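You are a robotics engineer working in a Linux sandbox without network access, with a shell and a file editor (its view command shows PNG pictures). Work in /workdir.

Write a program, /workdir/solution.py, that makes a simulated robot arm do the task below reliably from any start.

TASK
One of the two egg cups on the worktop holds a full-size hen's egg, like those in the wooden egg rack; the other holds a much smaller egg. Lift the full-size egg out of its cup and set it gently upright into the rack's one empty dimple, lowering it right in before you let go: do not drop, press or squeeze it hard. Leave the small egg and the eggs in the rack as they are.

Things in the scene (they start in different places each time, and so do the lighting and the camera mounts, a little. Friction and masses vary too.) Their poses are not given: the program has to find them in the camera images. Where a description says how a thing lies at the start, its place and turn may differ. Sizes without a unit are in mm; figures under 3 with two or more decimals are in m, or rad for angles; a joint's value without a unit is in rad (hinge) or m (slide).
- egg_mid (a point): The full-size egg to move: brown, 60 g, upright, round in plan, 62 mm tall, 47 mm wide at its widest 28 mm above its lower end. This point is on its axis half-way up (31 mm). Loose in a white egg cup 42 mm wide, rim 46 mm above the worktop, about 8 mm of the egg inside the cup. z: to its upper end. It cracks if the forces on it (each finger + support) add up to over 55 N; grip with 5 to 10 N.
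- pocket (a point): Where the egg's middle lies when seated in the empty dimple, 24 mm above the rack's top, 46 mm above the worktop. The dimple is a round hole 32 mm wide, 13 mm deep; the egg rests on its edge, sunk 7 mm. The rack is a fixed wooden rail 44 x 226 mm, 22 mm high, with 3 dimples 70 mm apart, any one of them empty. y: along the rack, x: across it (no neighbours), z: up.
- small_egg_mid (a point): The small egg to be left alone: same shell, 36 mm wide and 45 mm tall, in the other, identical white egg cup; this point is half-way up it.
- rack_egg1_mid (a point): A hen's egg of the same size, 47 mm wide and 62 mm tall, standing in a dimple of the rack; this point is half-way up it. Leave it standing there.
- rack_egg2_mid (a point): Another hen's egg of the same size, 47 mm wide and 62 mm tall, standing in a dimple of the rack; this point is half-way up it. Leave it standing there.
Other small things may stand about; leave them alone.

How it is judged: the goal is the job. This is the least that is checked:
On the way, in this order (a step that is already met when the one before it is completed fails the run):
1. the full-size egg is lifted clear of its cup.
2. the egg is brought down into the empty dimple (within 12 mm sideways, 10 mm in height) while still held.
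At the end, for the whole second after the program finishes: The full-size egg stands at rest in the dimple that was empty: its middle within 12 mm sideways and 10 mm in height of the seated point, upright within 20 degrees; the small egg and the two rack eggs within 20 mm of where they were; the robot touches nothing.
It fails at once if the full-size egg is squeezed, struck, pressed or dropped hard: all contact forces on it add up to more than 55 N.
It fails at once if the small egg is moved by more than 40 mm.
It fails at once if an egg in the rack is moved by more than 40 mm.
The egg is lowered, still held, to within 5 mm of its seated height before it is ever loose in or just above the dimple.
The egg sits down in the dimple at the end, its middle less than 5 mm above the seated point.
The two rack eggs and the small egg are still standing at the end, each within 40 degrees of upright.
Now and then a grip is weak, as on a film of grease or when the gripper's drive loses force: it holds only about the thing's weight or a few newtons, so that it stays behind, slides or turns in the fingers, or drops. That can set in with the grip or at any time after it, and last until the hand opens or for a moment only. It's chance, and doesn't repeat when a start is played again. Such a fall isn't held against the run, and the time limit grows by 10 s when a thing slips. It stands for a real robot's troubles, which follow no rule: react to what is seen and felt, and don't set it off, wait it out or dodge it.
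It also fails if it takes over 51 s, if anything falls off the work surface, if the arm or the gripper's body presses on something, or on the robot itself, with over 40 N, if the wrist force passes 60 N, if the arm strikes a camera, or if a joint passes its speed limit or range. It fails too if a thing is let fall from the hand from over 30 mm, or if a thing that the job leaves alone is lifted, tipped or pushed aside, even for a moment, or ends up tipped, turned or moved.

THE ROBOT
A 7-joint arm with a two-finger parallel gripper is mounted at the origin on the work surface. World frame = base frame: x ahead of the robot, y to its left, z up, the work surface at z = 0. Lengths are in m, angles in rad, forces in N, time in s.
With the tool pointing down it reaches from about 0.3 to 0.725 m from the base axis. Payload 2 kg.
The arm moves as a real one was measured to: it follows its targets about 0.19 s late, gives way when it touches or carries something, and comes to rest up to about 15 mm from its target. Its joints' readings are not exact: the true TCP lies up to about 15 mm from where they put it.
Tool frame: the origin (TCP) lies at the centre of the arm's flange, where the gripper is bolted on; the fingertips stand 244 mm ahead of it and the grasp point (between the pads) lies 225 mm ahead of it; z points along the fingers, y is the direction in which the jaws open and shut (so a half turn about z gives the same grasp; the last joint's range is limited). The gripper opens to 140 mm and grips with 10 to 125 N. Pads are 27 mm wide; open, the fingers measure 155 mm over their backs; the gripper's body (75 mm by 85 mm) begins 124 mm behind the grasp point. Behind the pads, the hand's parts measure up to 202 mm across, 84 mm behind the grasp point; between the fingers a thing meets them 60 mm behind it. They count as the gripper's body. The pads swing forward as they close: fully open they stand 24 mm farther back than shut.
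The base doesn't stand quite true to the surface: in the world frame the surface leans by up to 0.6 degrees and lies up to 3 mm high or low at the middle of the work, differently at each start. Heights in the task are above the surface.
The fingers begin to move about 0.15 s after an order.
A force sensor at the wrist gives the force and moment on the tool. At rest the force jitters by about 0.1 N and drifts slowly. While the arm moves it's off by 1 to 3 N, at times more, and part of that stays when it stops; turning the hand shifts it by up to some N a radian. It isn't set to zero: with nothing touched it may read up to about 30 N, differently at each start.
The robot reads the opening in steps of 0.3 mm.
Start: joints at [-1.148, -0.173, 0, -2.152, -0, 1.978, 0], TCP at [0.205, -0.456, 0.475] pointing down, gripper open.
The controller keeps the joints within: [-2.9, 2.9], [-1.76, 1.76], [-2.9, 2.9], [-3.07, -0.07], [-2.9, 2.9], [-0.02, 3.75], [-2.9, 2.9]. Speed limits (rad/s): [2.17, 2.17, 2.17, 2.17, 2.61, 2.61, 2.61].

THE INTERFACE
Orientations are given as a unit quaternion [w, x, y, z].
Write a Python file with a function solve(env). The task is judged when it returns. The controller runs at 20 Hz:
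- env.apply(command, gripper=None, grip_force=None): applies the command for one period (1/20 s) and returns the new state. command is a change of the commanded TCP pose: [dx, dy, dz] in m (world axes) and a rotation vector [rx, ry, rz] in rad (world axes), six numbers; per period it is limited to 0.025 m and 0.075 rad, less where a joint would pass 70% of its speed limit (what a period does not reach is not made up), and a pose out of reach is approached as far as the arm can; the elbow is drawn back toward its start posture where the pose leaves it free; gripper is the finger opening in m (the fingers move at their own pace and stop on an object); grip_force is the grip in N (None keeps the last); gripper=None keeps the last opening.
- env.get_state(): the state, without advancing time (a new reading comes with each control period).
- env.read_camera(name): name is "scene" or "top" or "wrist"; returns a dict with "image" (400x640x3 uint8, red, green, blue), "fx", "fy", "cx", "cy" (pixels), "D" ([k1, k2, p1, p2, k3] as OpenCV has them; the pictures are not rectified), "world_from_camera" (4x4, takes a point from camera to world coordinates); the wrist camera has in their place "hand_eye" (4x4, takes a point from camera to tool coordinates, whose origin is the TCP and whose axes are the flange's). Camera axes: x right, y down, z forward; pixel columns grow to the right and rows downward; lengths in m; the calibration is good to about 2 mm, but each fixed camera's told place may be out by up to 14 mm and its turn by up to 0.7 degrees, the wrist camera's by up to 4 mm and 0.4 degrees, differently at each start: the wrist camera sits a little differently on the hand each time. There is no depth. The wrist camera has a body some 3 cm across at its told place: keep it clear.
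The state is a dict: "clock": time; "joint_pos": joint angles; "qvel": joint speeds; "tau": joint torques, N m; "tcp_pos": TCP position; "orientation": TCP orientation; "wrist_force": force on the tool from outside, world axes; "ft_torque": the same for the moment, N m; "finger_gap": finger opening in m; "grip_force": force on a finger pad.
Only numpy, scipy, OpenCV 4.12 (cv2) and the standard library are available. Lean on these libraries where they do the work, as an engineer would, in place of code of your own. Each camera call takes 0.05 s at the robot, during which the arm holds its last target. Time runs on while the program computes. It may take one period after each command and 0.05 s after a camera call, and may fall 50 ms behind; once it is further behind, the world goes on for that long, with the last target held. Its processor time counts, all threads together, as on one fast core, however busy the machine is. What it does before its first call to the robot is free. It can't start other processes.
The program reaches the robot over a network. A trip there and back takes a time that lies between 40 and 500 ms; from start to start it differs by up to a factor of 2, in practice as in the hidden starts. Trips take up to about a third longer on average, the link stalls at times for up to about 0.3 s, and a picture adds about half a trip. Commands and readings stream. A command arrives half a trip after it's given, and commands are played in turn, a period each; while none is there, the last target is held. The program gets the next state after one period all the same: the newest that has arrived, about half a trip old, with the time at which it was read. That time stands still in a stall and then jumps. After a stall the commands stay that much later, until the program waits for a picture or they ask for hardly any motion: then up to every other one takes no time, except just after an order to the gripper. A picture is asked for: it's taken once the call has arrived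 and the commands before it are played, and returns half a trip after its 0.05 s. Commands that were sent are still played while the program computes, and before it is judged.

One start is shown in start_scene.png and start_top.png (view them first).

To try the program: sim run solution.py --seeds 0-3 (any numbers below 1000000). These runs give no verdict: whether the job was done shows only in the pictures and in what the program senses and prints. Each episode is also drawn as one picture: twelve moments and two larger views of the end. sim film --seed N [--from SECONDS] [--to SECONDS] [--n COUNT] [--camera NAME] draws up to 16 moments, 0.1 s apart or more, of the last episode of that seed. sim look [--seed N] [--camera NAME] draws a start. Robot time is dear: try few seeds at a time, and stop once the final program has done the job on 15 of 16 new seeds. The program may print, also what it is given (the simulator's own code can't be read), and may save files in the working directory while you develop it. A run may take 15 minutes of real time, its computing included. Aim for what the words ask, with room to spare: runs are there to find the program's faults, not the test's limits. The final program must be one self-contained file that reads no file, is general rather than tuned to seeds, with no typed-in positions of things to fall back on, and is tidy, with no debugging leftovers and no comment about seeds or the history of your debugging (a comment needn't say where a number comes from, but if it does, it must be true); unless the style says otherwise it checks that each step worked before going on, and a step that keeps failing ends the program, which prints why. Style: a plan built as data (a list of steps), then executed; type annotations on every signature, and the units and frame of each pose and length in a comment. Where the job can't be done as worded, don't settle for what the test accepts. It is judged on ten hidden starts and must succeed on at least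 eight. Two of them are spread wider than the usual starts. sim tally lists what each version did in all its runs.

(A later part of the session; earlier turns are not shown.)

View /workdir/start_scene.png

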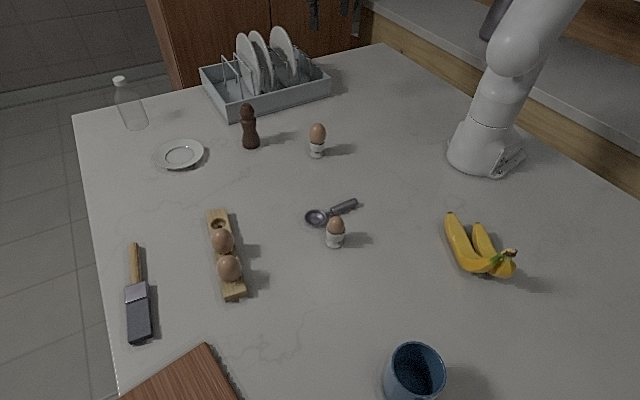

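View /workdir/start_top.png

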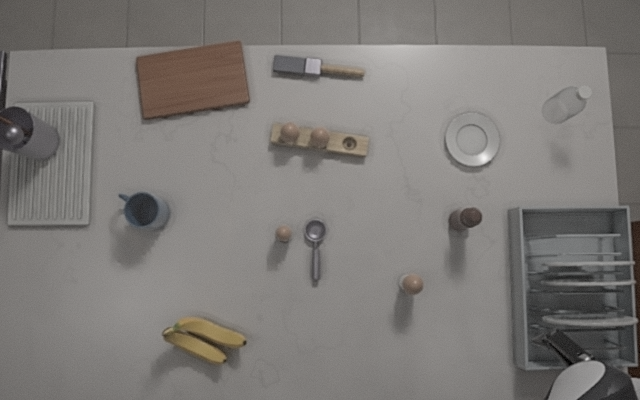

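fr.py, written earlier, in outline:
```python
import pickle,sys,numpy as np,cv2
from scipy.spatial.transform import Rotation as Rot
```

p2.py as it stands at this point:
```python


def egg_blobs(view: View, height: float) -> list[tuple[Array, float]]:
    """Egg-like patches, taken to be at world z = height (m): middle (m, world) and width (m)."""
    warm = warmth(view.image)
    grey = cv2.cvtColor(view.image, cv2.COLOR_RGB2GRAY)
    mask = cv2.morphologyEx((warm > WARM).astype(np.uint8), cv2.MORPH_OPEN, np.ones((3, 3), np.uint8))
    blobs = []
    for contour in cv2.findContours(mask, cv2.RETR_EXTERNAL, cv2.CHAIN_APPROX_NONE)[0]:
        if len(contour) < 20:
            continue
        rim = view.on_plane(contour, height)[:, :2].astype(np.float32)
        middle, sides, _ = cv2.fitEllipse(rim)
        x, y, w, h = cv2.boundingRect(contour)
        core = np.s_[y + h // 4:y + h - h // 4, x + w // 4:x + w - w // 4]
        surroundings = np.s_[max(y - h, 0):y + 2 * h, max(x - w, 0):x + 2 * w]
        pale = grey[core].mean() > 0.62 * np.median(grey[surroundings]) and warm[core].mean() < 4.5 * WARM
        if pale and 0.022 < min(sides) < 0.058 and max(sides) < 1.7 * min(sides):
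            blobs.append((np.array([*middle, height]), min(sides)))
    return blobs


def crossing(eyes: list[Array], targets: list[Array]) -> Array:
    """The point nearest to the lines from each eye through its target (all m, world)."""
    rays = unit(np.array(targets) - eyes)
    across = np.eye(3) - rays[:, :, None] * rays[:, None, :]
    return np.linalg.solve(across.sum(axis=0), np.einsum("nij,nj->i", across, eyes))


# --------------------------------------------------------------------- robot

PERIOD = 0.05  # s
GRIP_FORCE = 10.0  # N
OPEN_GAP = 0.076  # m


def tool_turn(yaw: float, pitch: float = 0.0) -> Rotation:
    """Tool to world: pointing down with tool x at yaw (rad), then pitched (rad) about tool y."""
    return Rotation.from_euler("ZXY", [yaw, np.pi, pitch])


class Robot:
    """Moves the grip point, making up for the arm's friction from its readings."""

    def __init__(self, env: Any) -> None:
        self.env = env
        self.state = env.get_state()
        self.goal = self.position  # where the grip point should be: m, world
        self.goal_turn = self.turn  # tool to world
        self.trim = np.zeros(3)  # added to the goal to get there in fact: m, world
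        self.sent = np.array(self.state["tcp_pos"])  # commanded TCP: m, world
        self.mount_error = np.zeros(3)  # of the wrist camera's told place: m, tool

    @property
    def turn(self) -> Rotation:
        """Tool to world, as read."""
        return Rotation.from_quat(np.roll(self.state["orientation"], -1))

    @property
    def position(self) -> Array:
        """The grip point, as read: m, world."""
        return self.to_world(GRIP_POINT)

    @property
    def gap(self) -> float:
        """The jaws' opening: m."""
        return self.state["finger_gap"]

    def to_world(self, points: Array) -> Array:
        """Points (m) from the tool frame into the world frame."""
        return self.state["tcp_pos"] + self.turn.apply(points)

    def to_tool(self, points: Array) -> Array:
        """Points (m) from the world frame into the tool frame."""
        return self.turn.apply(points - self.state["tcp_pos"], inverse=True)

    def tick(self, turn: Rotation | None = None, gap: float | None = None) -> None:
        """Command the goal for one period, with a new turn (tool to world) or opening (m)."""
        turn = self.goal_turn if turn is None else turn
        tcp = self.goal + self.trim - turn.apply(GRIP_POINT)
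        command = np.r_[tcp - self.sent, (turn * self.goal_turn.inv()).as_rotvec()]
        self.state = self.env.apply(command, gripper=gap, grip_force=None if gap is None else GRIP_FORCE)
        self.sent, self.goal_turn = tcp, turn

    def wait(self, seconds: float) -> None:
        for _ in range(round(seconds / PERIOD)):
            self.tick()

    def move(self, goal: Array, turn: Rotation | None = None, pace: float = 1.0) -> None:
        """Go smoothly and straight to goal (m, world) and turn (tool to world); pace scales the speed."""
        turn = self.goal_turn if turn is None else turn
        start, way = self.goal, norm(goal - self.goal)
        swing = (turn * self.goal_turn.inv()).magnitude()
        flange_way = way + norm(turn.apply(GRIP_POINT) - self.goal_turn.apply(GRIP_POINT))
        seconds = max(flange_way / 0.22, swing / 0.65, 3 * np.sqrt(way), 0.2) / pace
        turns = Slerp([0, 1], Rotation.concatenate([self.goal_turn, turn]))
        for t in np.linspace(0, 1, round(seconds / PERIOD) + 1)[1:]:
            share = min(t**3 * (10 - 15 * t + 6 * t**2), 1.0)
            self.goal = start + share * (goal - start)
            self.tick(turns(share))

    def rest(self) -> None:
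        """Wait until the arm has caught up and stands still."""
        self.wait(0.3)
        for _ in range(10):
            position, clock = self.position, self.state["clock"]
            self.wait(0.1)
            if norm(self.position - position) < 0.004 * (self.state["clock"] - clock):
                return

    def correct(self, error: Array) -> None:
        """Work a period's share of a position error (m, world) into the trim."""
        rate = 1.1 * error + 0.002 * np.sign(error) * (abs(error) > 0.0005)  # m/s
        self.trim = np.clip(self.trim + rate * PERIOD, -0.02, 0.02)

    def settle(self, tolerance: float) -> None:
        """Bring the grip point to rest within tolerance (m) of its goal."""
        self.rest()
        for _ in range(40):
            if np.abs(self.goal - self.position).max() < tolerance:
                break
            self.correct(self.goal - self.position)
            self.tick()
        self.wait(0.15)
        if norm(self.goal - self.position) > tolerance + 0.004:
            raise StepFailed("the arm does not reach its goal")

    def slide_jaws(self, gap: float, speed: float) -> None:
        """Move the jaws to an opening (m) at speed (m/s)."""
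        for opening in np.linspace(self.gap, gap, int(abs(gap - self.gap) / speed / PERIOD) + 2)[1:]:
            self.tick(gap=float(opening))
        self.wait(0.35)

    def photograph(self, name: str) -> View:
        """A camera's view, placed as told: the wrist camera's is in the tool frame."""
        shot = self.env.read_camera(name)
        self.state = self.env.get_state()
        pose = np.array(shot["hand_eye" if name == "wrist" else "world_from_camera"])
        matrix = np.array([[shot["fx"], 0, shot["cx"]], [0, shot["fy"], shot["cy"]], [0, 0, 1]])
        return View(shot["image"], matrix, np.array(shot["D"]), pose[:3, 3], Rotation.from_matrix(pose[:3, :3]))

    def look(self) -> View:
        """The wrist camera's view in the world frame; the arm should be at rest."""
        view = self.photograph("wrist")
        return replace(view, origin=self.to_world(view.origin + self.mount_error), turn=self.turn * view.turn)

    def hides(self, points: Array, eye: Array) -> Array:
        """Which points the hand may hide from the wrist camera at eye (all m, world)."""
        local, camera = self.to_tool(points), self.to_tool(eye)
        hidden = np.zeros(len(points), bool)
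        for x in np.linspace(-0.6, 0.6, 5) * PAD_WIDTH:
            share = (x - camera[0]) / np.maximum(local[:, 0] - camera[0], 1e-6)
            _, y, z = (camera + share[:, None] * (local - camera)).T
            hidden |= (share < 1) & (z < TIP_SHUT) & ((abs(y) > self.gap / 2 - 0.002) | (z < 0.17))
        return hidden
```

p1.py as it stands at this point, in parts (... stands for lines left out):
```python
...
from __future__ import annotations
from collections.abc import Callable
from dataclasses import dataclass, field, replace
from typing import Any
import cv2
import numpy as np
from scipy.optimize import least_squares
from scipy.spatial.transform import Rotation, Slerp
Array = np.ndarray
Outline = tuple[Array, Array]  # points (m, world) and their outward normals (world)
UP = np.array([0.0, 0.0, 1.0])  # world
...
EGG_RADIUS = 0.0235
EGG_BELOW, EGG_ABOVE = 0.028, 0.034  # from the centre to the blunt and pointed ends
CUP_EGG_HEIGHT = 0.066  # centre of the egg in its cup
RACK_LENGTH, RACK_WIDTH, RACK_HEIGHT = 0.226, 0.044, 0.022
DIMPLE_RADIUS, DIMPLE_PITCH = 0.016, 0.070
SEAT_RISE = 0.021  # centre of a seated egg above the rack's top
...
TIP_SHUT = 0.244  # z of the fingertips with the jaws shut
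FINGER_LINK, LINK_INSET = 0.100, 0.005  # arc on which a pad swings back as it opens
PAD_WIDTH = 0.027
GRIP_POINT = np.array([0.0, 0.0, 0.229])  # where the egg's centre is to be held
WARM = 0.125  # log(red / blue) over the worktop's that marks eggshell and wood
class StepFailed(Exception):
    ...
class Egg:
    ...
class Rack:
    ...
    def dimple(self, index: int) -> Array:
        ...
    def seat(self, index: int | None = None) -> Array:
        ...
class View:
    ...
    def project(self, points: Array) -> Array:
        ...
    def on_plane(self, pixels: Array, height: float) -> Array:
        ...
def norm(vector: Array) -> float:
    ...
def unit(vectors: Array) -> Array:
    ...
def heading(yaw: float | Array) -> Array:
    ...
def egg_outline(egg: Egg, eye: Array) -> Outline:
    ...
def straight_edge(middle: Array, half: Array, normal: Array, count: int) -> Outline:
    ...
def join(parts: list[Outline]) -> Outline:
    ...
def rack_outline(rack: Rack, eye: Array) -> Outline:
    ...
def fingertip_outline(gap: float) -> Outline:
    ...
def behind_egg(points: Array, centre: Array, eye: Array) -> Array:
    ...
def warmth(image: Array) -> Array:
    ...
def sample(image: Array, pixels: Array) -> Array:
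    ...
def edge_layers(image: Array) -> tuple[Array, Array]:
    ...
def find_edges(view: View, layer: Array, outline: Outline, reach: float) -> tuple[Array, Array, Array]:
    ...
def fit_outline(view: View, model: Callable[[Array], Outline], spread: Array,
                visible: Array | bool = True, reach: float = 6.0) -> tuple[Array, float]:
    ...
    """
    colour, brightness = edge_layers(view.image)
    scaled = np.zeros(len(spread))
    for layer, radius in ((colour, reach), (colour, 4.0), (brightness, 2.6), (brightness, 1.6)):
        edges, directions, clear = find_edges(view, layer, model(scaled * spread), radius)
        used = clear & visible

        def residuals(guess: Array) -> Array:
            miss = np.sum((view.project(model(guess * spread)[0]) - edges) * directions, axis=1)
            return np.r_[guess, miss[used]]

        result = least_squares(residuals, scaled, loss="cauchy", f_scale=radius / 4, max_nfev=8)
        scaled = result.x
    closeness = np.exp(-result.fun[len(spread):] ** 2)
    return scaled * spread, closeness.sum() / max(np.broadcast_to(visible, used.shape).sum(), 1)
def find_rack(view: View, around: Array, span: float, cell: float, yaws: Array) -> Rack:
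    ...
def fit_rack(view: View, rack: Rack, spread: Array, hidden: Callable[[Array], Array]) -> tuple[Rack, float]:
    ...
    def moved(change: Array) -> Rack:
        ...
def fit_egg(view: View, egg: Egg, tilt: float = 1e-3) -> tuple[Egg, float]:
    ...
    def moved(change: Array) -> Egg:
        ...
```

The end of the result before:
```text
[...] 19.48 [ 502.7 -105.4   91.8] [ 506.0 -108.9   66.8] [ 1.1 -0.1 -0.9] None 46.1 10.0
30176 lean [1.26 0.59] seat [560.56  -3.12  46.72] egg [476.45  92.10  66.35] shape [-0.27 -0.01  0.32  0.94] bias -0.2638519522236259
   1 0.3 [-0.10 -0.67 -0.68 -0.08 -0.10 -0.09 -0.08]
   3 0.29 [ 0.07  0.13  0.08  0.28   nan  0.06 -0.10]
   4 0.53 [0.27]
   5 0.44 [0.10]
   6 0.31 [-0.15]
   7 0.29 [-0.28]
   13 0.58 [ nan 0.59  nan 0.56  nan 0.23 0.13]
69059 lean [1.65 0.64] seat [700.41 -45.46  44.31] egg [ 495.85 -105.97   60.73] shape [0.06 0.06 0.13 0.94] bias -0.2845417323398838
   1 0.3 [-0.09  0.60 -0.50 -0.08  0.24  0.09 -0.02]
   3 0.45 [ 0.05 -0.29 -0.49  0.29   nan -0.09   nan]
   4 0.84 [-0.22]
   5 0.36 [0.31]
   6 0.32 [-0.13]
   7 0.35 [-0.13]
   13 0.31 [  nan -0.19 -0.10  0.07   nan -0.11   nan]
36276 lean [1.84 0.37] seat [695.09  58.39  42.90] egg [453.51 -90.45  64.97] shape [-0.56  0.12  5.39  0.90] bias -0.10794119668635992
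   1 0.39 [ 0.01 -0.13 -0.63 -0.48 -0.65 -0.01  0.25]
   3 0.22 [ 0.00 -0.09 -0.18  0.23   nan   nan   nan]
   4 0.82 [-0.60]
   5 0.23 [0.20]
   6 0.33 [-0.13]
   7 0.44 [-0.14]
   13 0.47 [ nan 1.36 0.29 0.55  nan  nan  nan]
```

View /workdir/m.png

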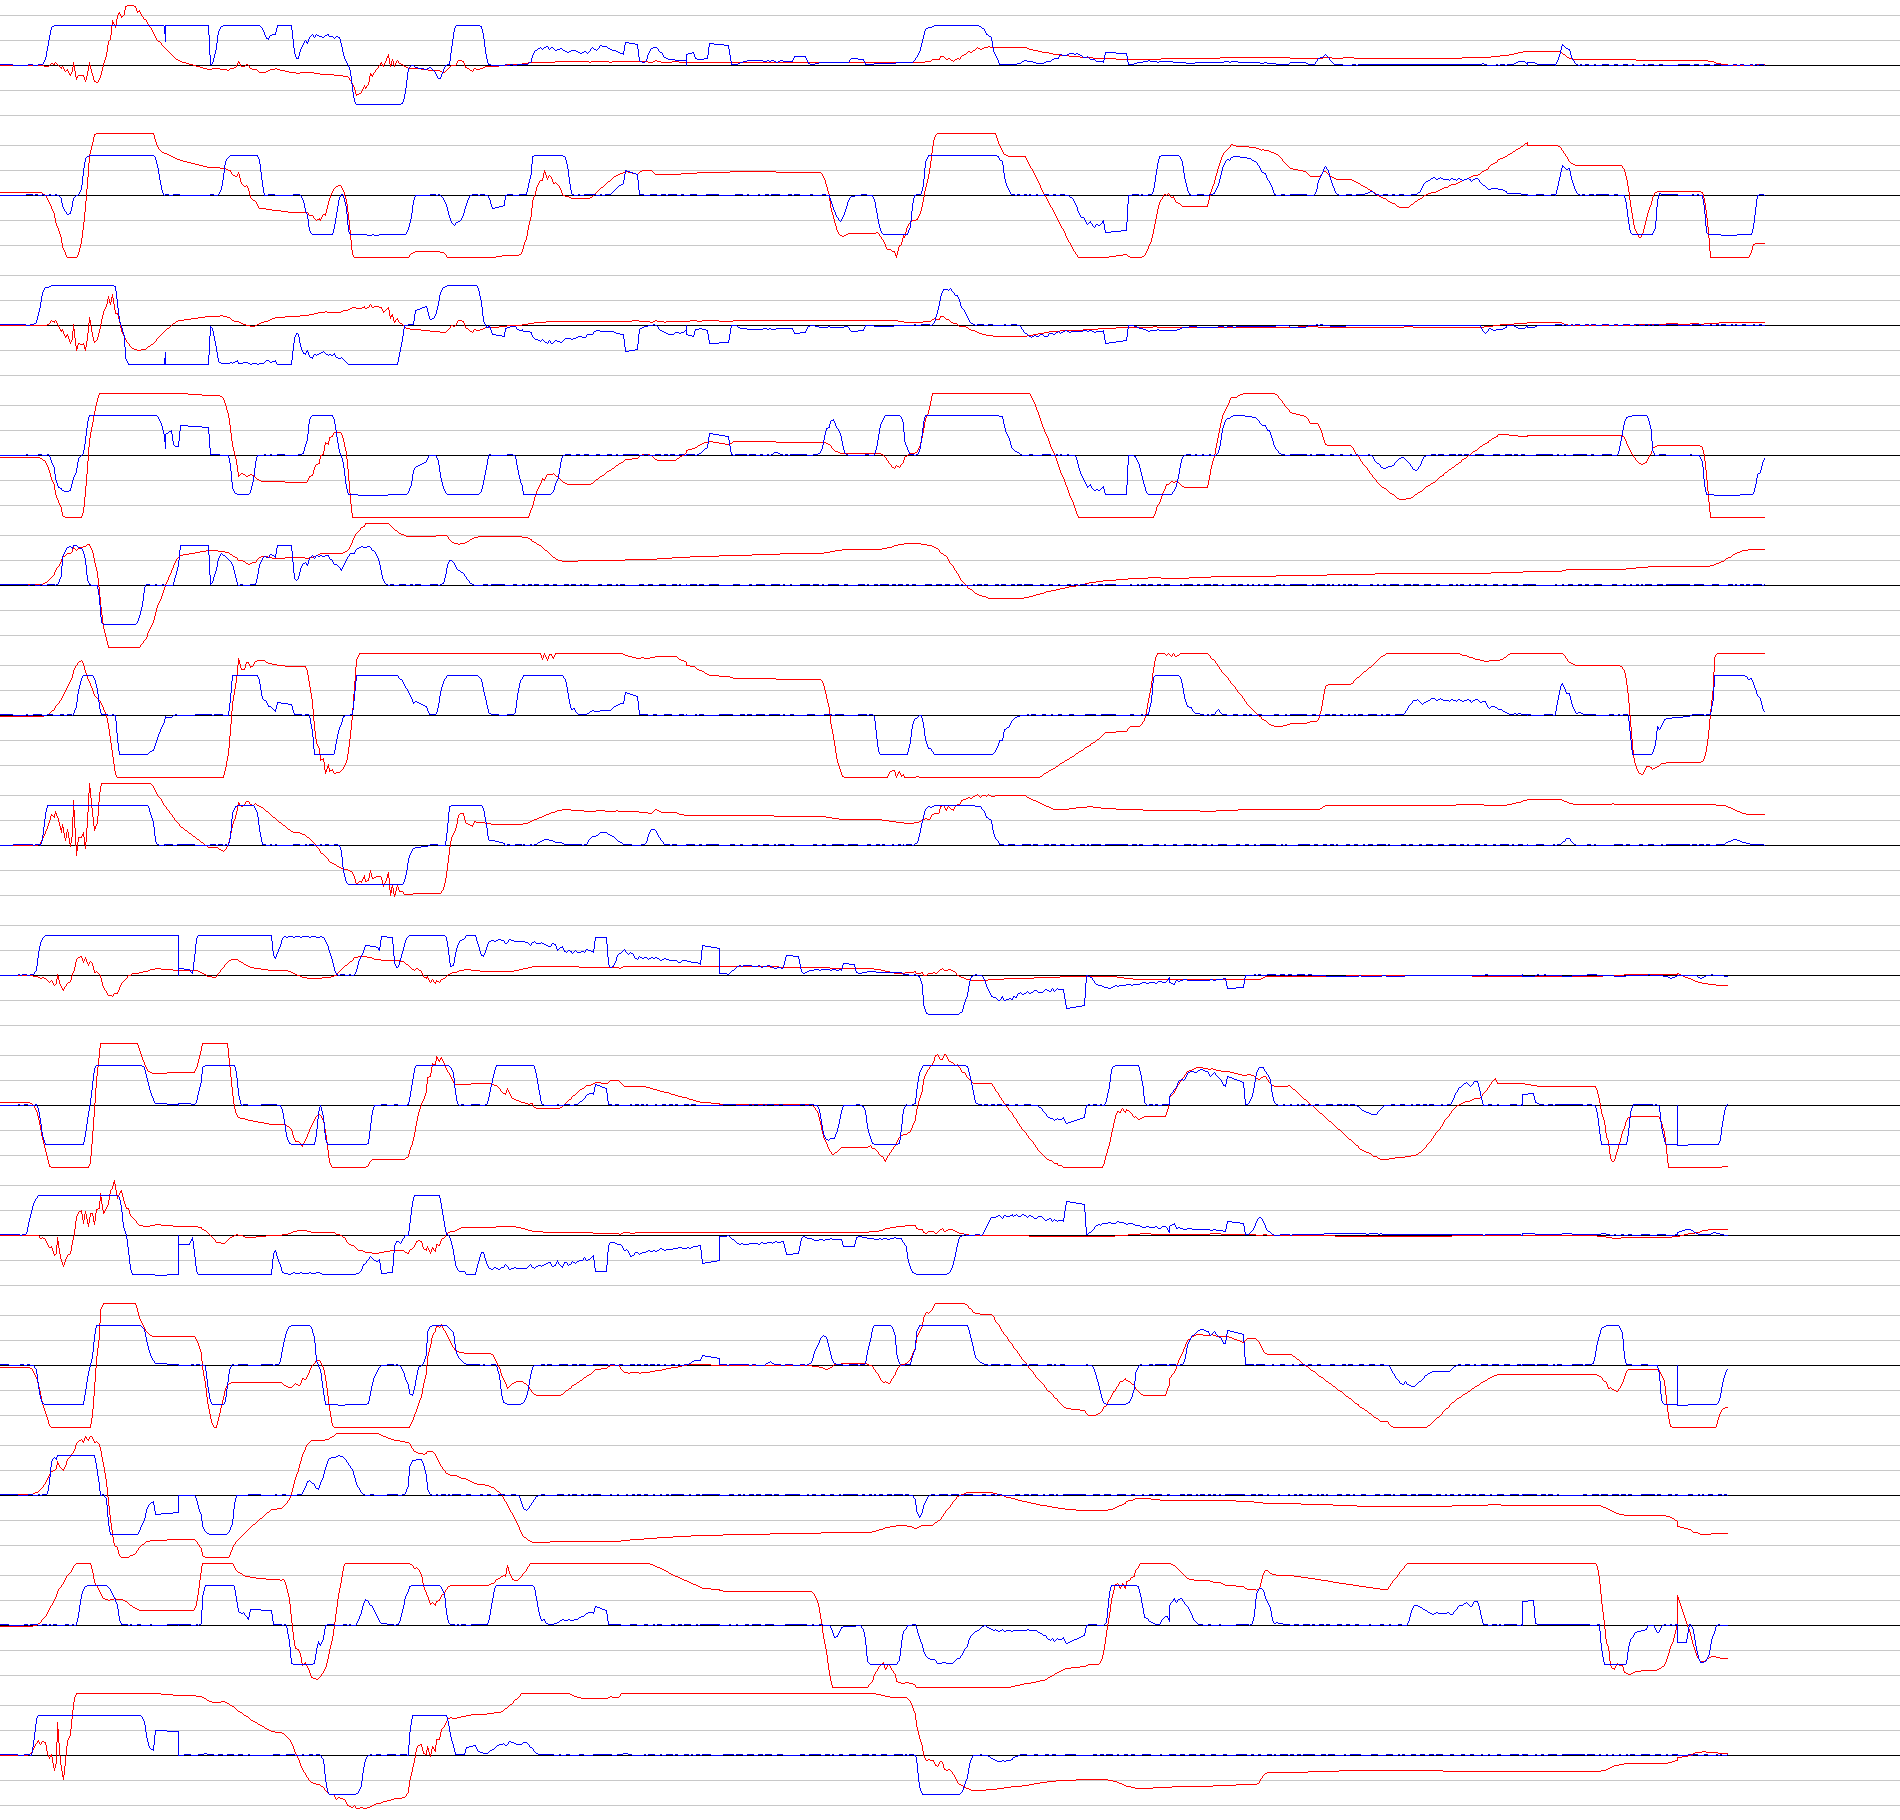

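```bash
cd /workdir; cat > fr2.py <<'E'
from fr import *
from scipy.optimize import least_squares
np.set_printoptions(precision=2)
D=[]
for n,k in enumerate(sys.argv[1:]):
    log,sh=pickle.load(open(f'data/r{k}.pkl','rb'))
    p,R,_=fk([-1.148,-.173,0,-2.152,0,1.978,0]); r=Rot.from_matrix(R); C=[]
    Q=np.array([s['joint_pos'] for _,_,s in log]); V=np.gradient(Q,axis=0)*20
    for i,(c,g,s) in enumerate(log):
        p=p+c[:3]; r=Rot.from_rotvec(c[3:])*r; C.append((p,r)); pp,rr=C[max(len(C)-6,0)]
        if i<20 or abs(V[i]).max()>.06 or np.linalg.norm(C[-3][0]-C[-9][0])>.004: continue
        P,R,J=fk(s['joint_pos']); e=np.r_[pp-P,(rr*Rot.from_matrix(R).inv()).as_rotvec()]
        D.append((n,np.linalg.pinv(J)@e,J[:3].T@e[:3],J[3:].T@e[3:],V[i]))
N,E,A,B,V=map(np.array,zip(*D))
Kq=np.array([40,30,50,25,35,25,10.])
for kx,kr in ((400,15),(750,15),(1200,15),(750,30)):
    T=Kq*E+kx*A+kr*B; print(kx,kr)
    for j in range(7):
        o=[]
        for n in range(N.max()+1):
            for sg in (1,-1):
                m=(N==n)&(V[:,j]*sg>.004); o.append('%5.2f±%.2f(%3d)'%(np.median(T[m,j]),T[m,j].std(),m.sum()) if m.sum()>2 else ' '*15)
        m=abs(V[:,j])<.001; print('  ',j+1,*o,'stuck',np.percentile(T[m,j],[1,99]))
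E
python3 fr2.py 30176 69059 36276
```

```text
400 15
   1  0.40±0.08(130) -0.08±0.03( 58)  0.09±0.23( 98) -0.36±0.03(  3)  0.33±0.27(121) -0.28±0.08(  8) stuck [-0.26  1.39]
   2  0.54±0.23( 48) -1.82±0.52( 32)  0.86±0.45( 72) -1.81±0.76( 29)  0.87±0.43( 70) -1.97±0.69( 28) stuck [-1.78  2.66]
   3 -0.07±0.04( 57)  0.31±0.15(127) -0.38±0.08(  6)  0.09±0.14(106) -0.33±0.11( 10)  0.12±0.22(112) stuck [-0.35  1.34]
   4  0.96±0.15( 26) -0.81±0.13( 34)  1.02±0.29( 23) -0.84±0.14( 41)  0.96±0.30( 30) -0.89±0.12( 39) stuck [-1.00  0.89]
   5                                  0.65±0.04( 12)                  0.64±0.06( 12)                 stuck [-0.72  1.09]
   6  0.85±0.02( 65) -0.72±0.04( 49)  0.80±0.03( 83) -0.83±0.05( 11)  0.80±0.03( 86) -0.74±0.05( 16) stuck [-0.79  0.87]
   7                 -0.31±0.00(  8)  0.42±0.01( 23)                  0.40±0.01( 28)                 stuck [-0.32  0.45]
750 15
   1  0.74±0.12(130) -0.28±0.05( 58)  0.36±0.37( 98) -0.66±0.06(  3)  0.75±0.42(121) -0.60±0.13(  8) stuck [-0.41  2.68]
   2  0.93±0.45( 48) -2.70±0.87( 32)  1.64±0.81( 72) -2.93±1.23( 29)  1.64±0.78( 70) -3.05±1.15( 28) stuck [-2.78  4.64]
   3 -0.27±0.06( 57)  0.66±0.23(127) -0.67±0.14(  6)  0.36±0.17(106) -0.62±0.21( 10)  0.39±0.29(112) stuck [-0.33  2.44]
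   4  1.35±0.21( 26) -1.20±0.21( 34)  1.35±0.37( 23) -1.34±0.37( 41)  1.25±0.41( 30) -1.41±0.32( 39) stuck [-1.57  1.26]
   5                                  0.67±0.04( 12)                  0.66±0.06( 12)                 stuck [-0.72  1.10]
   6  0.73±0.07( 65) -0.69±0.11( 49)  0.73±0.09( 83) -0.81±0.16( 11)  0.74±0.10( 86) -0.83±0.15( 16) stuck [-0.89  0.98]
   7                 -0.31±0.00(  8)  0.42±0.01( 23)                  0.40±0.01( 28)                 stuck [-0.32  0.45]
1200 15
   1  1.18±0.20(130) -0.53±0.07( 58)  0.71±0.55( 98) -1.06±0.09(  3)  1.20±0.64(121) -1.02±0.20(  8) stuck [-0.68  4.34]
   2  1.36±0.77( 48) -3.89±1.35( 32)  2.63±1.29( 72) -4.30±1.86( 29)  2.64±1.25( 70) -4.43±1.78( 28) stuck [-4.07  7.18]
   3 -0.53±0.09( 57)  1.10±0.32(127) -1.04±0.20(  6)  0.70±0.24(106) -1.02±0.37( 10)  0.79±0.40(112) stuck [-0.63  3.84]
   4  1.85±0.32( 26) -1.68±0.34( 34)  1.72±0.51( 23) -2.02±0.76( 41)  1.59±0.56( 30) -2.08±0.68( 39) stuck [-2.78  2.01]
   5                                  0.69±0.04( 12)                  0.70±0.06( 12)                 stuck [-0.71  1.10]
   6  0.61±0.15( 65) -0.65±0.23( 49)  0.65±0.18( 83) -0.80±0.30( 11)  0.66±0.20( 86) -0.95±0.32( 16) stuck [-1.15  1.17]
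   7                 -0.31±0.00(  8)  0.42±0.01( 23)                  0.40±0.01( 28)                 stuck [-0.32  0.45]
750 30
   1  0.61±0.13(130) -0.09±0.05( 58)  0.09±0.38( 98) -0.59±0.06(  3)  0.53±0.44(121) -0.46±0.15(  8) stuck [-0.46  2.44]
   2  0.70±0.39( 48) -2.88±0.88( 32)  1.40±0.77( 72) -2.76±1.20( 29)  1.40±0.73( 70) -2.86±1.09( 28) stuck [-2.66  4.41]
   3 -0.09±0.07( 57)  0.52±0.20(127) -0.59±0.14(  6)  0.13±0.22(106) -0.55±0.20( 10)  0.13±0.34(112) stuck [-0.63  2.35]
   4  1.55±0.19( 26) -0.94±0.25( 34)  1.34±0.40( 23) -1.14±0.20( 41)  1.25±0.39( 30) -1.21±0.17( 39) stuck [-1.33  1.20]
   5                                  0.92±0.06( 12)                  0.89±0.07( 12)                 stuck [-0.78  1.41]
   6  1.00±0.06( 65) -0.87±0.11( 49)  0.96±0.08( 83) -1.02±0.19( 11)  0.97±0.09( 86) -1.05±0.17( 16) stuck [-1.12  1.20]
   7                 -0.49±0.00(  8)  0.69±0.02( 23)                  0.67±0.03( 28)                 stuck [-0.52  0.74]
```

```bash
cd /workdir; python3 - <<'E'
s=open('p2.py').read()
a=s.index('def crossing'); b=s.index('    def slide_jaws')
s=s[:a]+'''# --------------------------------------------------------------------- robot

PERIOD = 0.05  # s
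GRIP_FORCE = 10.0  # N
OPEN_GAP = 0.074  # m

# Modified Denavit-Hartenberg rows: a (m), d (m), alpha (quarter turns).
LINKS = [(0, 0.333, 0), (0, 0, -1), (0, 0.316, 1), (0.0825, 0, 1),
         (-0.0825, 0.384, -1), (0, 0, 1), (0.088, 0.107, 1)]
# The arm follows its target like a spring that pulls against dry friction.
JOINT_STIFFNESS = np.diag([40.0, 30, 50, 25, 35, 25, 10])  # N m / rad
TCP_STIFFNESS = np.diag([400.0, 400, 400, 15, 15, 15])  # N / m and N m / rad
FRICTION = np.array([0.15, 0.8, 0.15, 0.72, 0.52, 0.64, 0.28])  # N m, kept on the low side
SAG = np.array([0, -0.3, 0, 0.05, 0, 0.03, 0.04])  # N m that the spring must give at rest


def tool_turn(yaw: float, pitch: float = 0.0) -> Rotation:
    """Tool to world: pointing down with tool x at yaw (rad), then pitched (rad) about tool y."""
    return Rotation.from_euler("ZXY", [yaw, np.pi, pitch])


def kinematics(joints: Array) -> tuple[Array, Rotation, Array]:
    """The TCP's place (m, world), turn (tool to world) and Jacobian at joint angles (rad)."""
    twists = [link[2] * np.pi / 2 for link in LINKS]
    place, axes, pivots, hinges = np.zeros(3), np.eye(3), [], []
    for (a, d, _), local in zip(LINKS, Rotation.from_euler("XZ", np.c_[twists, joints]).as_matrix()):
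        place = place + a * axes[:, 0]
        axes = axes @ local
        place = place + d * axes[:, 2]
        pivots.append(place)
        hinges.append(axes[:, 2])
    return place, Rotation.from_matrix(axes), np.c_[np.cross(hinges, place - pivots), hinges].T


class Robot:
    """Moves the grip point, making up for the friction in the arm's joints."""

    def __init__(self, env: Any) -> None:
        self.env = env
        self.state = env.get_state()
        self.goal = self.position  # where the grip point should be: m, world
        self.goal_turn = self.turn  # tool to world
        self.trim = np.zeros(3)  # added to the goal to get there in fact: m, world
        self.sent = np.array(self.state["tcp_pos"])  # commanded TCP: m, world
        self.sent_turn = self.turn  # commanded tool to world
        self.push = np.zeros(7)  # joint torques set against friction: N m
        self.mount_error = np.zeros(3)  # of the wrist camera's told place: m, tool
        self.lean = Rotation.identity()  # of the true hand from the one read, world axes

    @property
    def clock(self) -> float:
        """Time of the last reading: s."""
        return self.state["clock"]

    @property
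    def turn(self) -> Rotation:
        """Tool to world, as read."""
        return Rotation.from_quat(np.roll(self.state["orientation"], -1))

    @property
    def position(self) -> Array:
        """The grip point, as read: m, world."""
        return self.state["tcp_pos"] + self.turn.apply(GRIP_POINT)

    @property
    def gap(self) -> float:
        """The jaws' opening: m."""
        return self.state["finger_gap"]

    def to_world(self, points: Array) -> Array:
        """Points (m) from the tool frame into the world frame."""
        return self.position + (self.lean * self.turn).apply(points - GRIP_POINT)

    def to_tool(self, points: Array) -> Array:
        """Points (m) from the world frame into the tool frame."""
        return GRIP_POINT + (self.lean * self.turn).apply(points - self.position, inverse=True)

    def friction_lead(self, tcp: Array) -> Array:
        """How far (m and rad, world) to aim past tcp (m, world) so that no joint sticks short of it."""
        jacobian = kinematics(self.state["joint_pos"])[2]
        error = np.r_[tcp - self.state["tcp_pos"], (self.goal_turn * self.turn.inv()).as_rotvec()]
        to_go = np.linalg.pinv(jacobian, rcond=0.01) @ error  # rad
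        self.push += 0.5 * (SAG + FRICTION * np.tanh(to_go / EPS) - self.push)
        stiffness = JOINT_STIFFNESS + jacobian.T @ TCP_STIFFNESS @ jacobian
        return jacobian @ np.linalg.solve(stiffness, self.push)

    def tick(self, gap: float | None = None) -> None:
        """Command the goal for one period, and a new opening (m) if one is given."""
        tcp = self.goal - self.goal_turn.apply(GRIP_POINT)
        lead = self.friction_lead(tcp)
        target, turn = tcp + self.trim + lead[:3], Rotation.from_rotvec(lead[3:]) * self.goal_turn
        shift, spin = target - self.sent, (turn * self.sent_turn.inv()).as_rotvec()
        command = np.r_[shift, spin] / max(1.0, norm(shift) / 0.024, norm(spin) / 0.07)
        self.state = self.env.apply(command, gripper=gap, grip_force=None if gap is None else GRIP_FORCE)
        self.sent, self.sent_turn = self.sent + command[:3], Rotation.from_rotvec(command[3:]) * self.sent_turn

    def wait(self, seconds: float) -> None:
        for _ in range(round(seconds / PERIOD)):
            self.tick()

    def move(self, goal: Array, turn: Rotation | None = None, pace: float = 1.0) -> None:
        """Go smoothly and straight to goal (m, world) and turn (tool to world); pace scales the speed."""
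        turn = self.goal_turn if turn is None else turn
        start, way = self.goal, norm(goal - self.goal)
        swing = (turn * self.goal_turn.inv()).magnitude()
        flange_way = norm(goal - start - turn.apply(GRIP_POINT) + self.goal_turn.apply(GRIP_POINT))
        seconds = max(flange_way / 0.22, swing / 0.6, 2.8 * np.sqrt(way), 0.2) / pace
        turns = Slerp([0, 1], Rotation.concatenate([self.goal_turn, turn]))
        for t in np.linspace(0, 1, round(seconds / PERIOD) + 1)[1:]:
            share = min(t**3 * (10 - 15 * t + 6 * t**2), 1.0)
            self.goal, self.goal_turn = start + share * (goal - start), turns(share)
            self.tick()

    def rest(self) -> None:
        """Wait until the arm has caught up and stands still."""
        self.wait(0.3)
        for _ in range(10):
            position, clock = self.position, self.clock
            self.wait(0.1)
            if norm(self.position - position) < 0.004 * (self.clock - clock):
                return

    def correct(self, error: Array) -> None:
        """Run one period, working a share of a position error (m, world) into the trim."""
        clock = self.clock
        self.tick()
        if self.clock > clock:
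            self.trim = np.clip(self.trim + GAIN * PERIOD * error, -0.01, 0.01)

    def settle(self, tolerance: float) -> None:
        """Bring the grip point to rest within about tolerance (m) of its goal."""
        self.rest()
        for _ in range(30):
            error = self.goal - self.position
            if norm(error * [1, 1, 0.5]) < tolerance:
                return
            self.correct(error)
        if norm(self.goal - self.position) > tolerance + 0.004:
            raise StepFailed("the arm does not reach its goal")

'''+s[b:]+"\nEPS=0.002;GAIN=1.2\n"
s=s.replace("turn=self.turn * view.turn","turn=self.lean * self.turn * view.turn")
open('p2.py','w').write(s)
E
cat > sur.py <<'E'
exec(open('p1.py').read()); exec(open('p2.py').read()); import pickle
np.set_printoptions(precision=1,suppress=True,linewidth=200,floatmode='fixed')
Q0=np.array([-1.148,-.173,0,-2.152,0,1.978,0])
class Sur:
    def __init__(s,fs=1,b=-.35):
        s.q=Q0.copy(); s.qc=Q0.copy(); s.p,s.r,_=kinematics(Q0); s.buf=[Q0.copy()]*4; s.t=0; s.f=np.array([.25,1.0,.22,.9,.65,.77,.36])*fs; s.b=np.array([0,b,0,.05,0,.03,.04]); s.v=np.zeros(7)
    def get_state(s):
        p,r,_=kinematics(s.q); return dict(clock=s.t,tcp_pos=p,orientation=np.roll(r.as_quat(),1),joint_pos=s.q.copy(),finger_gap=.07)
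    def apply(s,c,**k):
        s.p=s.p+c[:3]; s.r=Rotation.from_rotvec(c[3:])*s.r
        for i in range(2):
            p,r,J=kinematics(s.qc); Ji=np.linalg.pinv(J); s.qc=s.qc+Ji@np.r_[s.p-p,(s.r*r.inv()).as_rotvec()]+.01*(np.eye(7)-Ji@J)@(Q0-s.qc)
        s.buf.append(s.qc.copy()); qc=s.buf.pop(0); K=JOINT_STIFFNESS+J.T@TCP_STIFFNESS@J; A=K*.14; tau=K@(qc-s.q)-s.b; v=s.v
        for it in range(12):
            for j in range(7):
                u=tau[j]-A[j]@v+A[j,j]*v[j]; v[j]=np.sign(u)*max(abs(u)-s.f[j],0)/A[j,j]
        s.q=s.q+v*.05; s.t+=.05; return s.get_state()
if __name__=='__main__':
    log,_=pickle.load(open('data/r69059.pkl','rb')); e=Sur(); d=[]
    G=lambda s:s['tcp_pos']+Rotation.from_quat(np.roll(s['orientation'],-1)).apply(GRIP_POINT)
    for c,g,s in log: d.append(G(e.apply(c))-G(s))
    print('replay median err',np.median(np.abs(d),0)*1e3)
    for EPS,GAIN in ((1e3,1.2),(.004,1.2),(.002,1.2),(.001,1.2),(.002,2)):
      for fs in (.75,1,1.3):
        e=Sur(fs); r=Robot(e); o=[]
        for g in ([.45,-.1,.066],[.7,.05,.045]):
            g=np.array(g); r.move(g+.08*UP,tool_turn(-1.6)); r.rest(); r.move(g+.012*UP); r.rest(); a=norm((r.position-r.goal)[:2])
            r.move(g+[.001,.001,0]); t=r.clock
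            try:r.settle(.0008)
            except StepFailed: pass
            t=r.clock-t; w=0
            for i in range(25): r.tick(); w=max(w,norm((r.position-r.goal)[:2]))
            tr=[]; tk=r.tick; p0=r.position
            def tick(): tk(); tr.append(r.position-p0)
            r.tick=tick; r.move(r.goal+.02*UP,pace=.6); r.rest(); r.tick=tk; tr=np.array(tr)
            o+=[a*1e3,t,w*1e3,np.linalg.norm(tr[tr[:,2]<.005][:,:2],axis=1).max()*1e3]
        print(EPS,GAIN,fs,np.array(o))
E
OMP_NUM_THREADS=1 python3 sur.py
```

```text
replay median err [0.8 1.8 1.2]
1000.0 1.2 0.75 [2.2 2.0 1.0 3.2 3.4 2.0 0.7 1.9]
1000.0 1.2 1 [2.9 2.0 1.4 3.8 4.7 2.0 0.8 1.9]
1000.0 1.2 1.3 [3.9 2.0 1.8 4.2 6.2 2.0 1.0 1.5]
0.004 1.2 0.75 [0.6 0.5 1.0 1.2 1.7 0.8 1.5 0.9]
0.004 1.2 1 [0.2 0.5 0.4 0.8 0.7 1.2 0.7 1.5]
0.004 1.2 1.3 [1.1 2.0 0.5 1.6 1.9 2.1 0.6 2.0]
0.002 1.2 0.75 [0.5 0.5 0.8 1.1 0.4 0.6 1.7 2.1]
0.002 1.2 1 [0.3 0.5 0.2 0.8 2.2 0.8 2.0 1.3]
0.002 1.2 1.3 [1.1 2.0 0.5 1.9 1.8 2.1 0.3 2.0]
0.001 1.2 0.75 [0.4 0.5 0.5 0.7 0.2 0.7 1.9 2.0]
0.001 1.2 1 [0.3 0.5 0.4 1.0 0.2 0.6 2.1 2.0]
0.001 1.2 1.3 [1.1 1.4 0.6 2.0 1.8 2.1 0.8 1.9]
0.002 2 0.75 [0.5 0.5 0.8 1.1 0.4 0.6 1.7 2.1]
0.002 2 1 [0.3 0.5 0.2 0.8 2.2 0.8 2.0 1.3]
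0.002 2 1.3 [1.1 1.2 0.6 1.9 1.9 2.0 0.5 2.0]
```

```bash
cd /workdir; python3 - <<'E'
s=open('p1.py').read()
s=s.replace('''            return np.r_[guess, miss[used]]

        result = least_squares(residuals, scaled, loss="cauchy", f_scale=radius / 4, max_nfev=8)
        scaled = result.x
    closeness = np.exp(-result.fun[len(spread):] ** 2)
''','''            return miss[used]

        def residuals(guess: Array) -> Array:
            miss, soft = misses(guess), radius / 4  # Cauchy loss, on the edges only
            return np.r_[guess, np.sign(miss) * soft * np.sqrt(np.log1p((miss / soft)**2))]

        scaled = least_squares(residuals, scaled, max_nfev=8, ftol=1e-3).x
    closeness = np.exp(-misses(scaled)**2)
''').replace('''        def residuals(guess: Array) -> Array:
            miss = np.sum''','''        def misses(guess: Array) -> Array:
            miss = np.sum''')
open('p1.py','w').write(s)
E
cat > t6.py <<'E'
exec(open('p1.py').read()); exec(open('p2.py').read()); import pickle
np.set_printoptions(precision=1,suppress=True,linewidth=200,floatmode='fixed')
def V(s,T): return View(s['image'],np.array([[s['fx'],0,s['cx']],[0,s['fy'],s['cy']],[0,0,1]]),s['D'],T[:3,3].copy(),Rotation.from_matrix(T[:3,:3]))
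def W(s):
    v=V(s,s['hand_eye']); R=Rotation.from_quat(s['state']['orientation'],scalar_first=True); L=Rotation.from_rotvec([.027,.009,0]); g=s['state']['tcp_pos']+R.apply(GRIP_POINT)
    return replace(v,origin=g+(L*R).apply(v.origin-GRIP_POINT),turn=L*R*v.turn)
C=[('q69059',2,[496,-106,66]),('q69059',3,[496,-106,66]),('q69059',5,[707,24,44]),('q69059',6,[707,24,44]),('q69059',6,[694,-115,44]),('q30176',3,[476,92,66]),('r69059',17,[700,-45,44]),('r30176',17,[560,-3,46]),('r36276',17,[695,58,43]),('r36276',1,[453,-90,66])]
for EGG_RADIUS,EGG_BELOW,EGG_ABOVE in ((.02305,.028,.034),(.02305,.029,.033),(.0228,.029,.033)):
  print(EGG_RADIUS,EGG_BELOW); o=[]
  for f,i,g in C:
    v=W(pickle.load(open(f'data/{f}.pkl','rb'))[1][i]); e,m=fit_egg(v,Egg(np.array(g)/1e3,UP)); e,m=fit_egg(v,e); e2,m2=fit_egg(v,e,.5); e3,m3=fit_egg(v,Egg(e.centre+.005*UP,-UP),.5)
    print(f,i,round(np.degrees(np.arccos(unit(v.origin-e.centre)[2]))),e.centre*1e3,e2.centre*1e3,e2.axis[:2]*57.3,'%.2f %.2f %.2f'%(m,m2,m3))
    c=v.project(e.centre)[0]; im=cv2.warpAffine(v.image[...,::-1].copy(),np.array([[4,0,190-4*c[0]],[0,4,190-4*c[1]]]),(380,380),flags=cv2.INTER_CUBIC)
    for p in v.project(egg_outline(e2,v.origin)[0]): cv2.circle(im,tuple(np.round((p-c)*4+190).astype(int).tolist()),1,(0,255,0),-1)
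    o.append(im)
  if EGG_BELOW==.028: cv2.imwrite('m.png',np.vstack([np.hstack(o[:5]),np.hstack(o[5:])]))
E
python3 t6.py
```

View /workdir/m.png

```text
0.02305 0.028
q69059 2 33 [505.4 -94.8  76.6] [498.0 -99.3  62.0] [-11.0  -7.0] 0.67 0.81 0.86
q69059 3 41 [ 495.9 -101.7   63.9] [ 495.5 -102.1   61.4] [-8.5 -5.2] 0.76 0.79 0.76
q69059 5 33 [705.5  25.9  50.4] [704.2  25.5  52.5] [-1.7  0.2] 0.92 0.93 0.86
q69059 6 37 [706.7  26.7  48.0] [703.3  25.8  52.9] [-3.9 -1.4] 0.86 0.91 0.75
q69059 6 37 [ 694.5 -112.9   44.2] [ 692.9 -112.3   46.8] [-1.8  1.7] 0.93 0.93 0.80
q30176 3 16 [474.1  93.8  63.5] [473.5  94.2  58.6] [-8.6  1.3] 0.67 0.76 0.73
r69059 17 29 [701.8 -42.9  44.5] [700.1 -41.8  48.8] [-5.7 -1.4] 0.85 0.90 0.90
r30176 17 27 [561.9  -1.6  44.8] [560.4  -0.8  48.6] [-6.0 -5.2] 0.79 0.87 0.87
r36276 17 28 [696.3  58.8  51.9] [696.8  58.7  50.8] [ 0.4 -1.3] 0.83 0.85 0.80
r36276 1 33 [465.5 -85.2  89.8] [456.2 -89.1  73.4] [-10.8  -4.4] 0.66 0.82 0.91
0.02305 0.029
q69059 2 33 [501.7 -96.9  71.8] [ 496.3 -100.4   59.9] [-12.8  -8.2] 0.64 0.83 0.86
q69059 3 41 [ 496.1 -101.6   65.0] [ 494.4 -102.7   61.0] [-9.0 -6.3] 0.74 0.80 0.80
q69059 5 33 [705.2  25.8  51.3] [704.7  25.6  52.1] [-0.8  0.4] 0.91 0.92 0.88
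q69059 6 37 [706.1  26.6  49.5] [703.7  25.9  52.9] [-3.1 -1.0] 0.87 0.88 0.79
q69059 6 37 [ 694.3 -112.8   45.2] [ 692.8 -112.2   47.4] [-1.6  1.4] 0.91 0.92 0.83
q30176 3 16 [474.1  93.8  63.9] [473.5  94.3  58.4] [-10.5   1.5] 0.65 0.76 0.73
r69059 17 29 [701.7 -42.9  45.3] [700.1 -41.8  49.0] [-5.1 -1.8] 0.87 0.90 0.90
r30176 17 27 [561.8  -1.7  45.4] [560.7  -0.9  48.3] [-5.2 -5.9] 0.79 0.89 0.87
r36276 17 28 [696.2  58.9  52.7] [696.3  58.9  52.4] [ 0.1 -1.1] 0.84 0.84 0.81
r36276 1 33 [466.1 -84.9  91.4] [455.1 -89.5  72.5] [-12.3  -5.1] 0.64 0.84 0.89
0.0228 0.029
q69059 2 33 [505.1 -95.0  77.1] [498.5 -99.0  63.9] [-11.6  -6.9] 0.65 0.83 0.86
q69059 3 41 [ 497.4 -100.7   66.7] [ 496.0 -101.7   63.0] [-8.4 -5.5] 0.76 0.81 0.78
q69059 5 33 [703.7  25.5  53.7] [702.6  25.2  55.4] [-1.3  0.3] 0.91 0.92 0.89
q69059 6 37 [704.1  26.1  51.9] [701.2  25.3  56.2] [-3.6 -1.3] 0.84 0.89 0.79
q69059 6 37 [ 692.8 -112.2   47.3] [ 690.5 -111.4   50.7] [-2.5  2.0] 0.91 0.92 0.83
q30176 3 16 [474.8  93.6  66.2] [474.5  94.0  62.2] [-9.9  0.7] 0.66 0.73 0.73
r69059 17 29 [700.4 -42.2  47.8] [698.7 -41.2  52.0] [-5.6 -1.3] 0.85 0.91 0.90
r30176 17 27 [560.7  -1.2  47.9] [559.0  -0.2  51.9] [-5.6 -5.1] 0.79 0.88 0.87
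r36276 17 28 [694.8  59.4  55.2] [694.9  59.5  55.2] [-0.3 -0.9] 0.83 0.85 0.81
r36276 1 33 [467.3 -84.4  93.4] [457.6 -88.4  76.7] [-10.6  -4.5] 0.65 0.84 0.89
```

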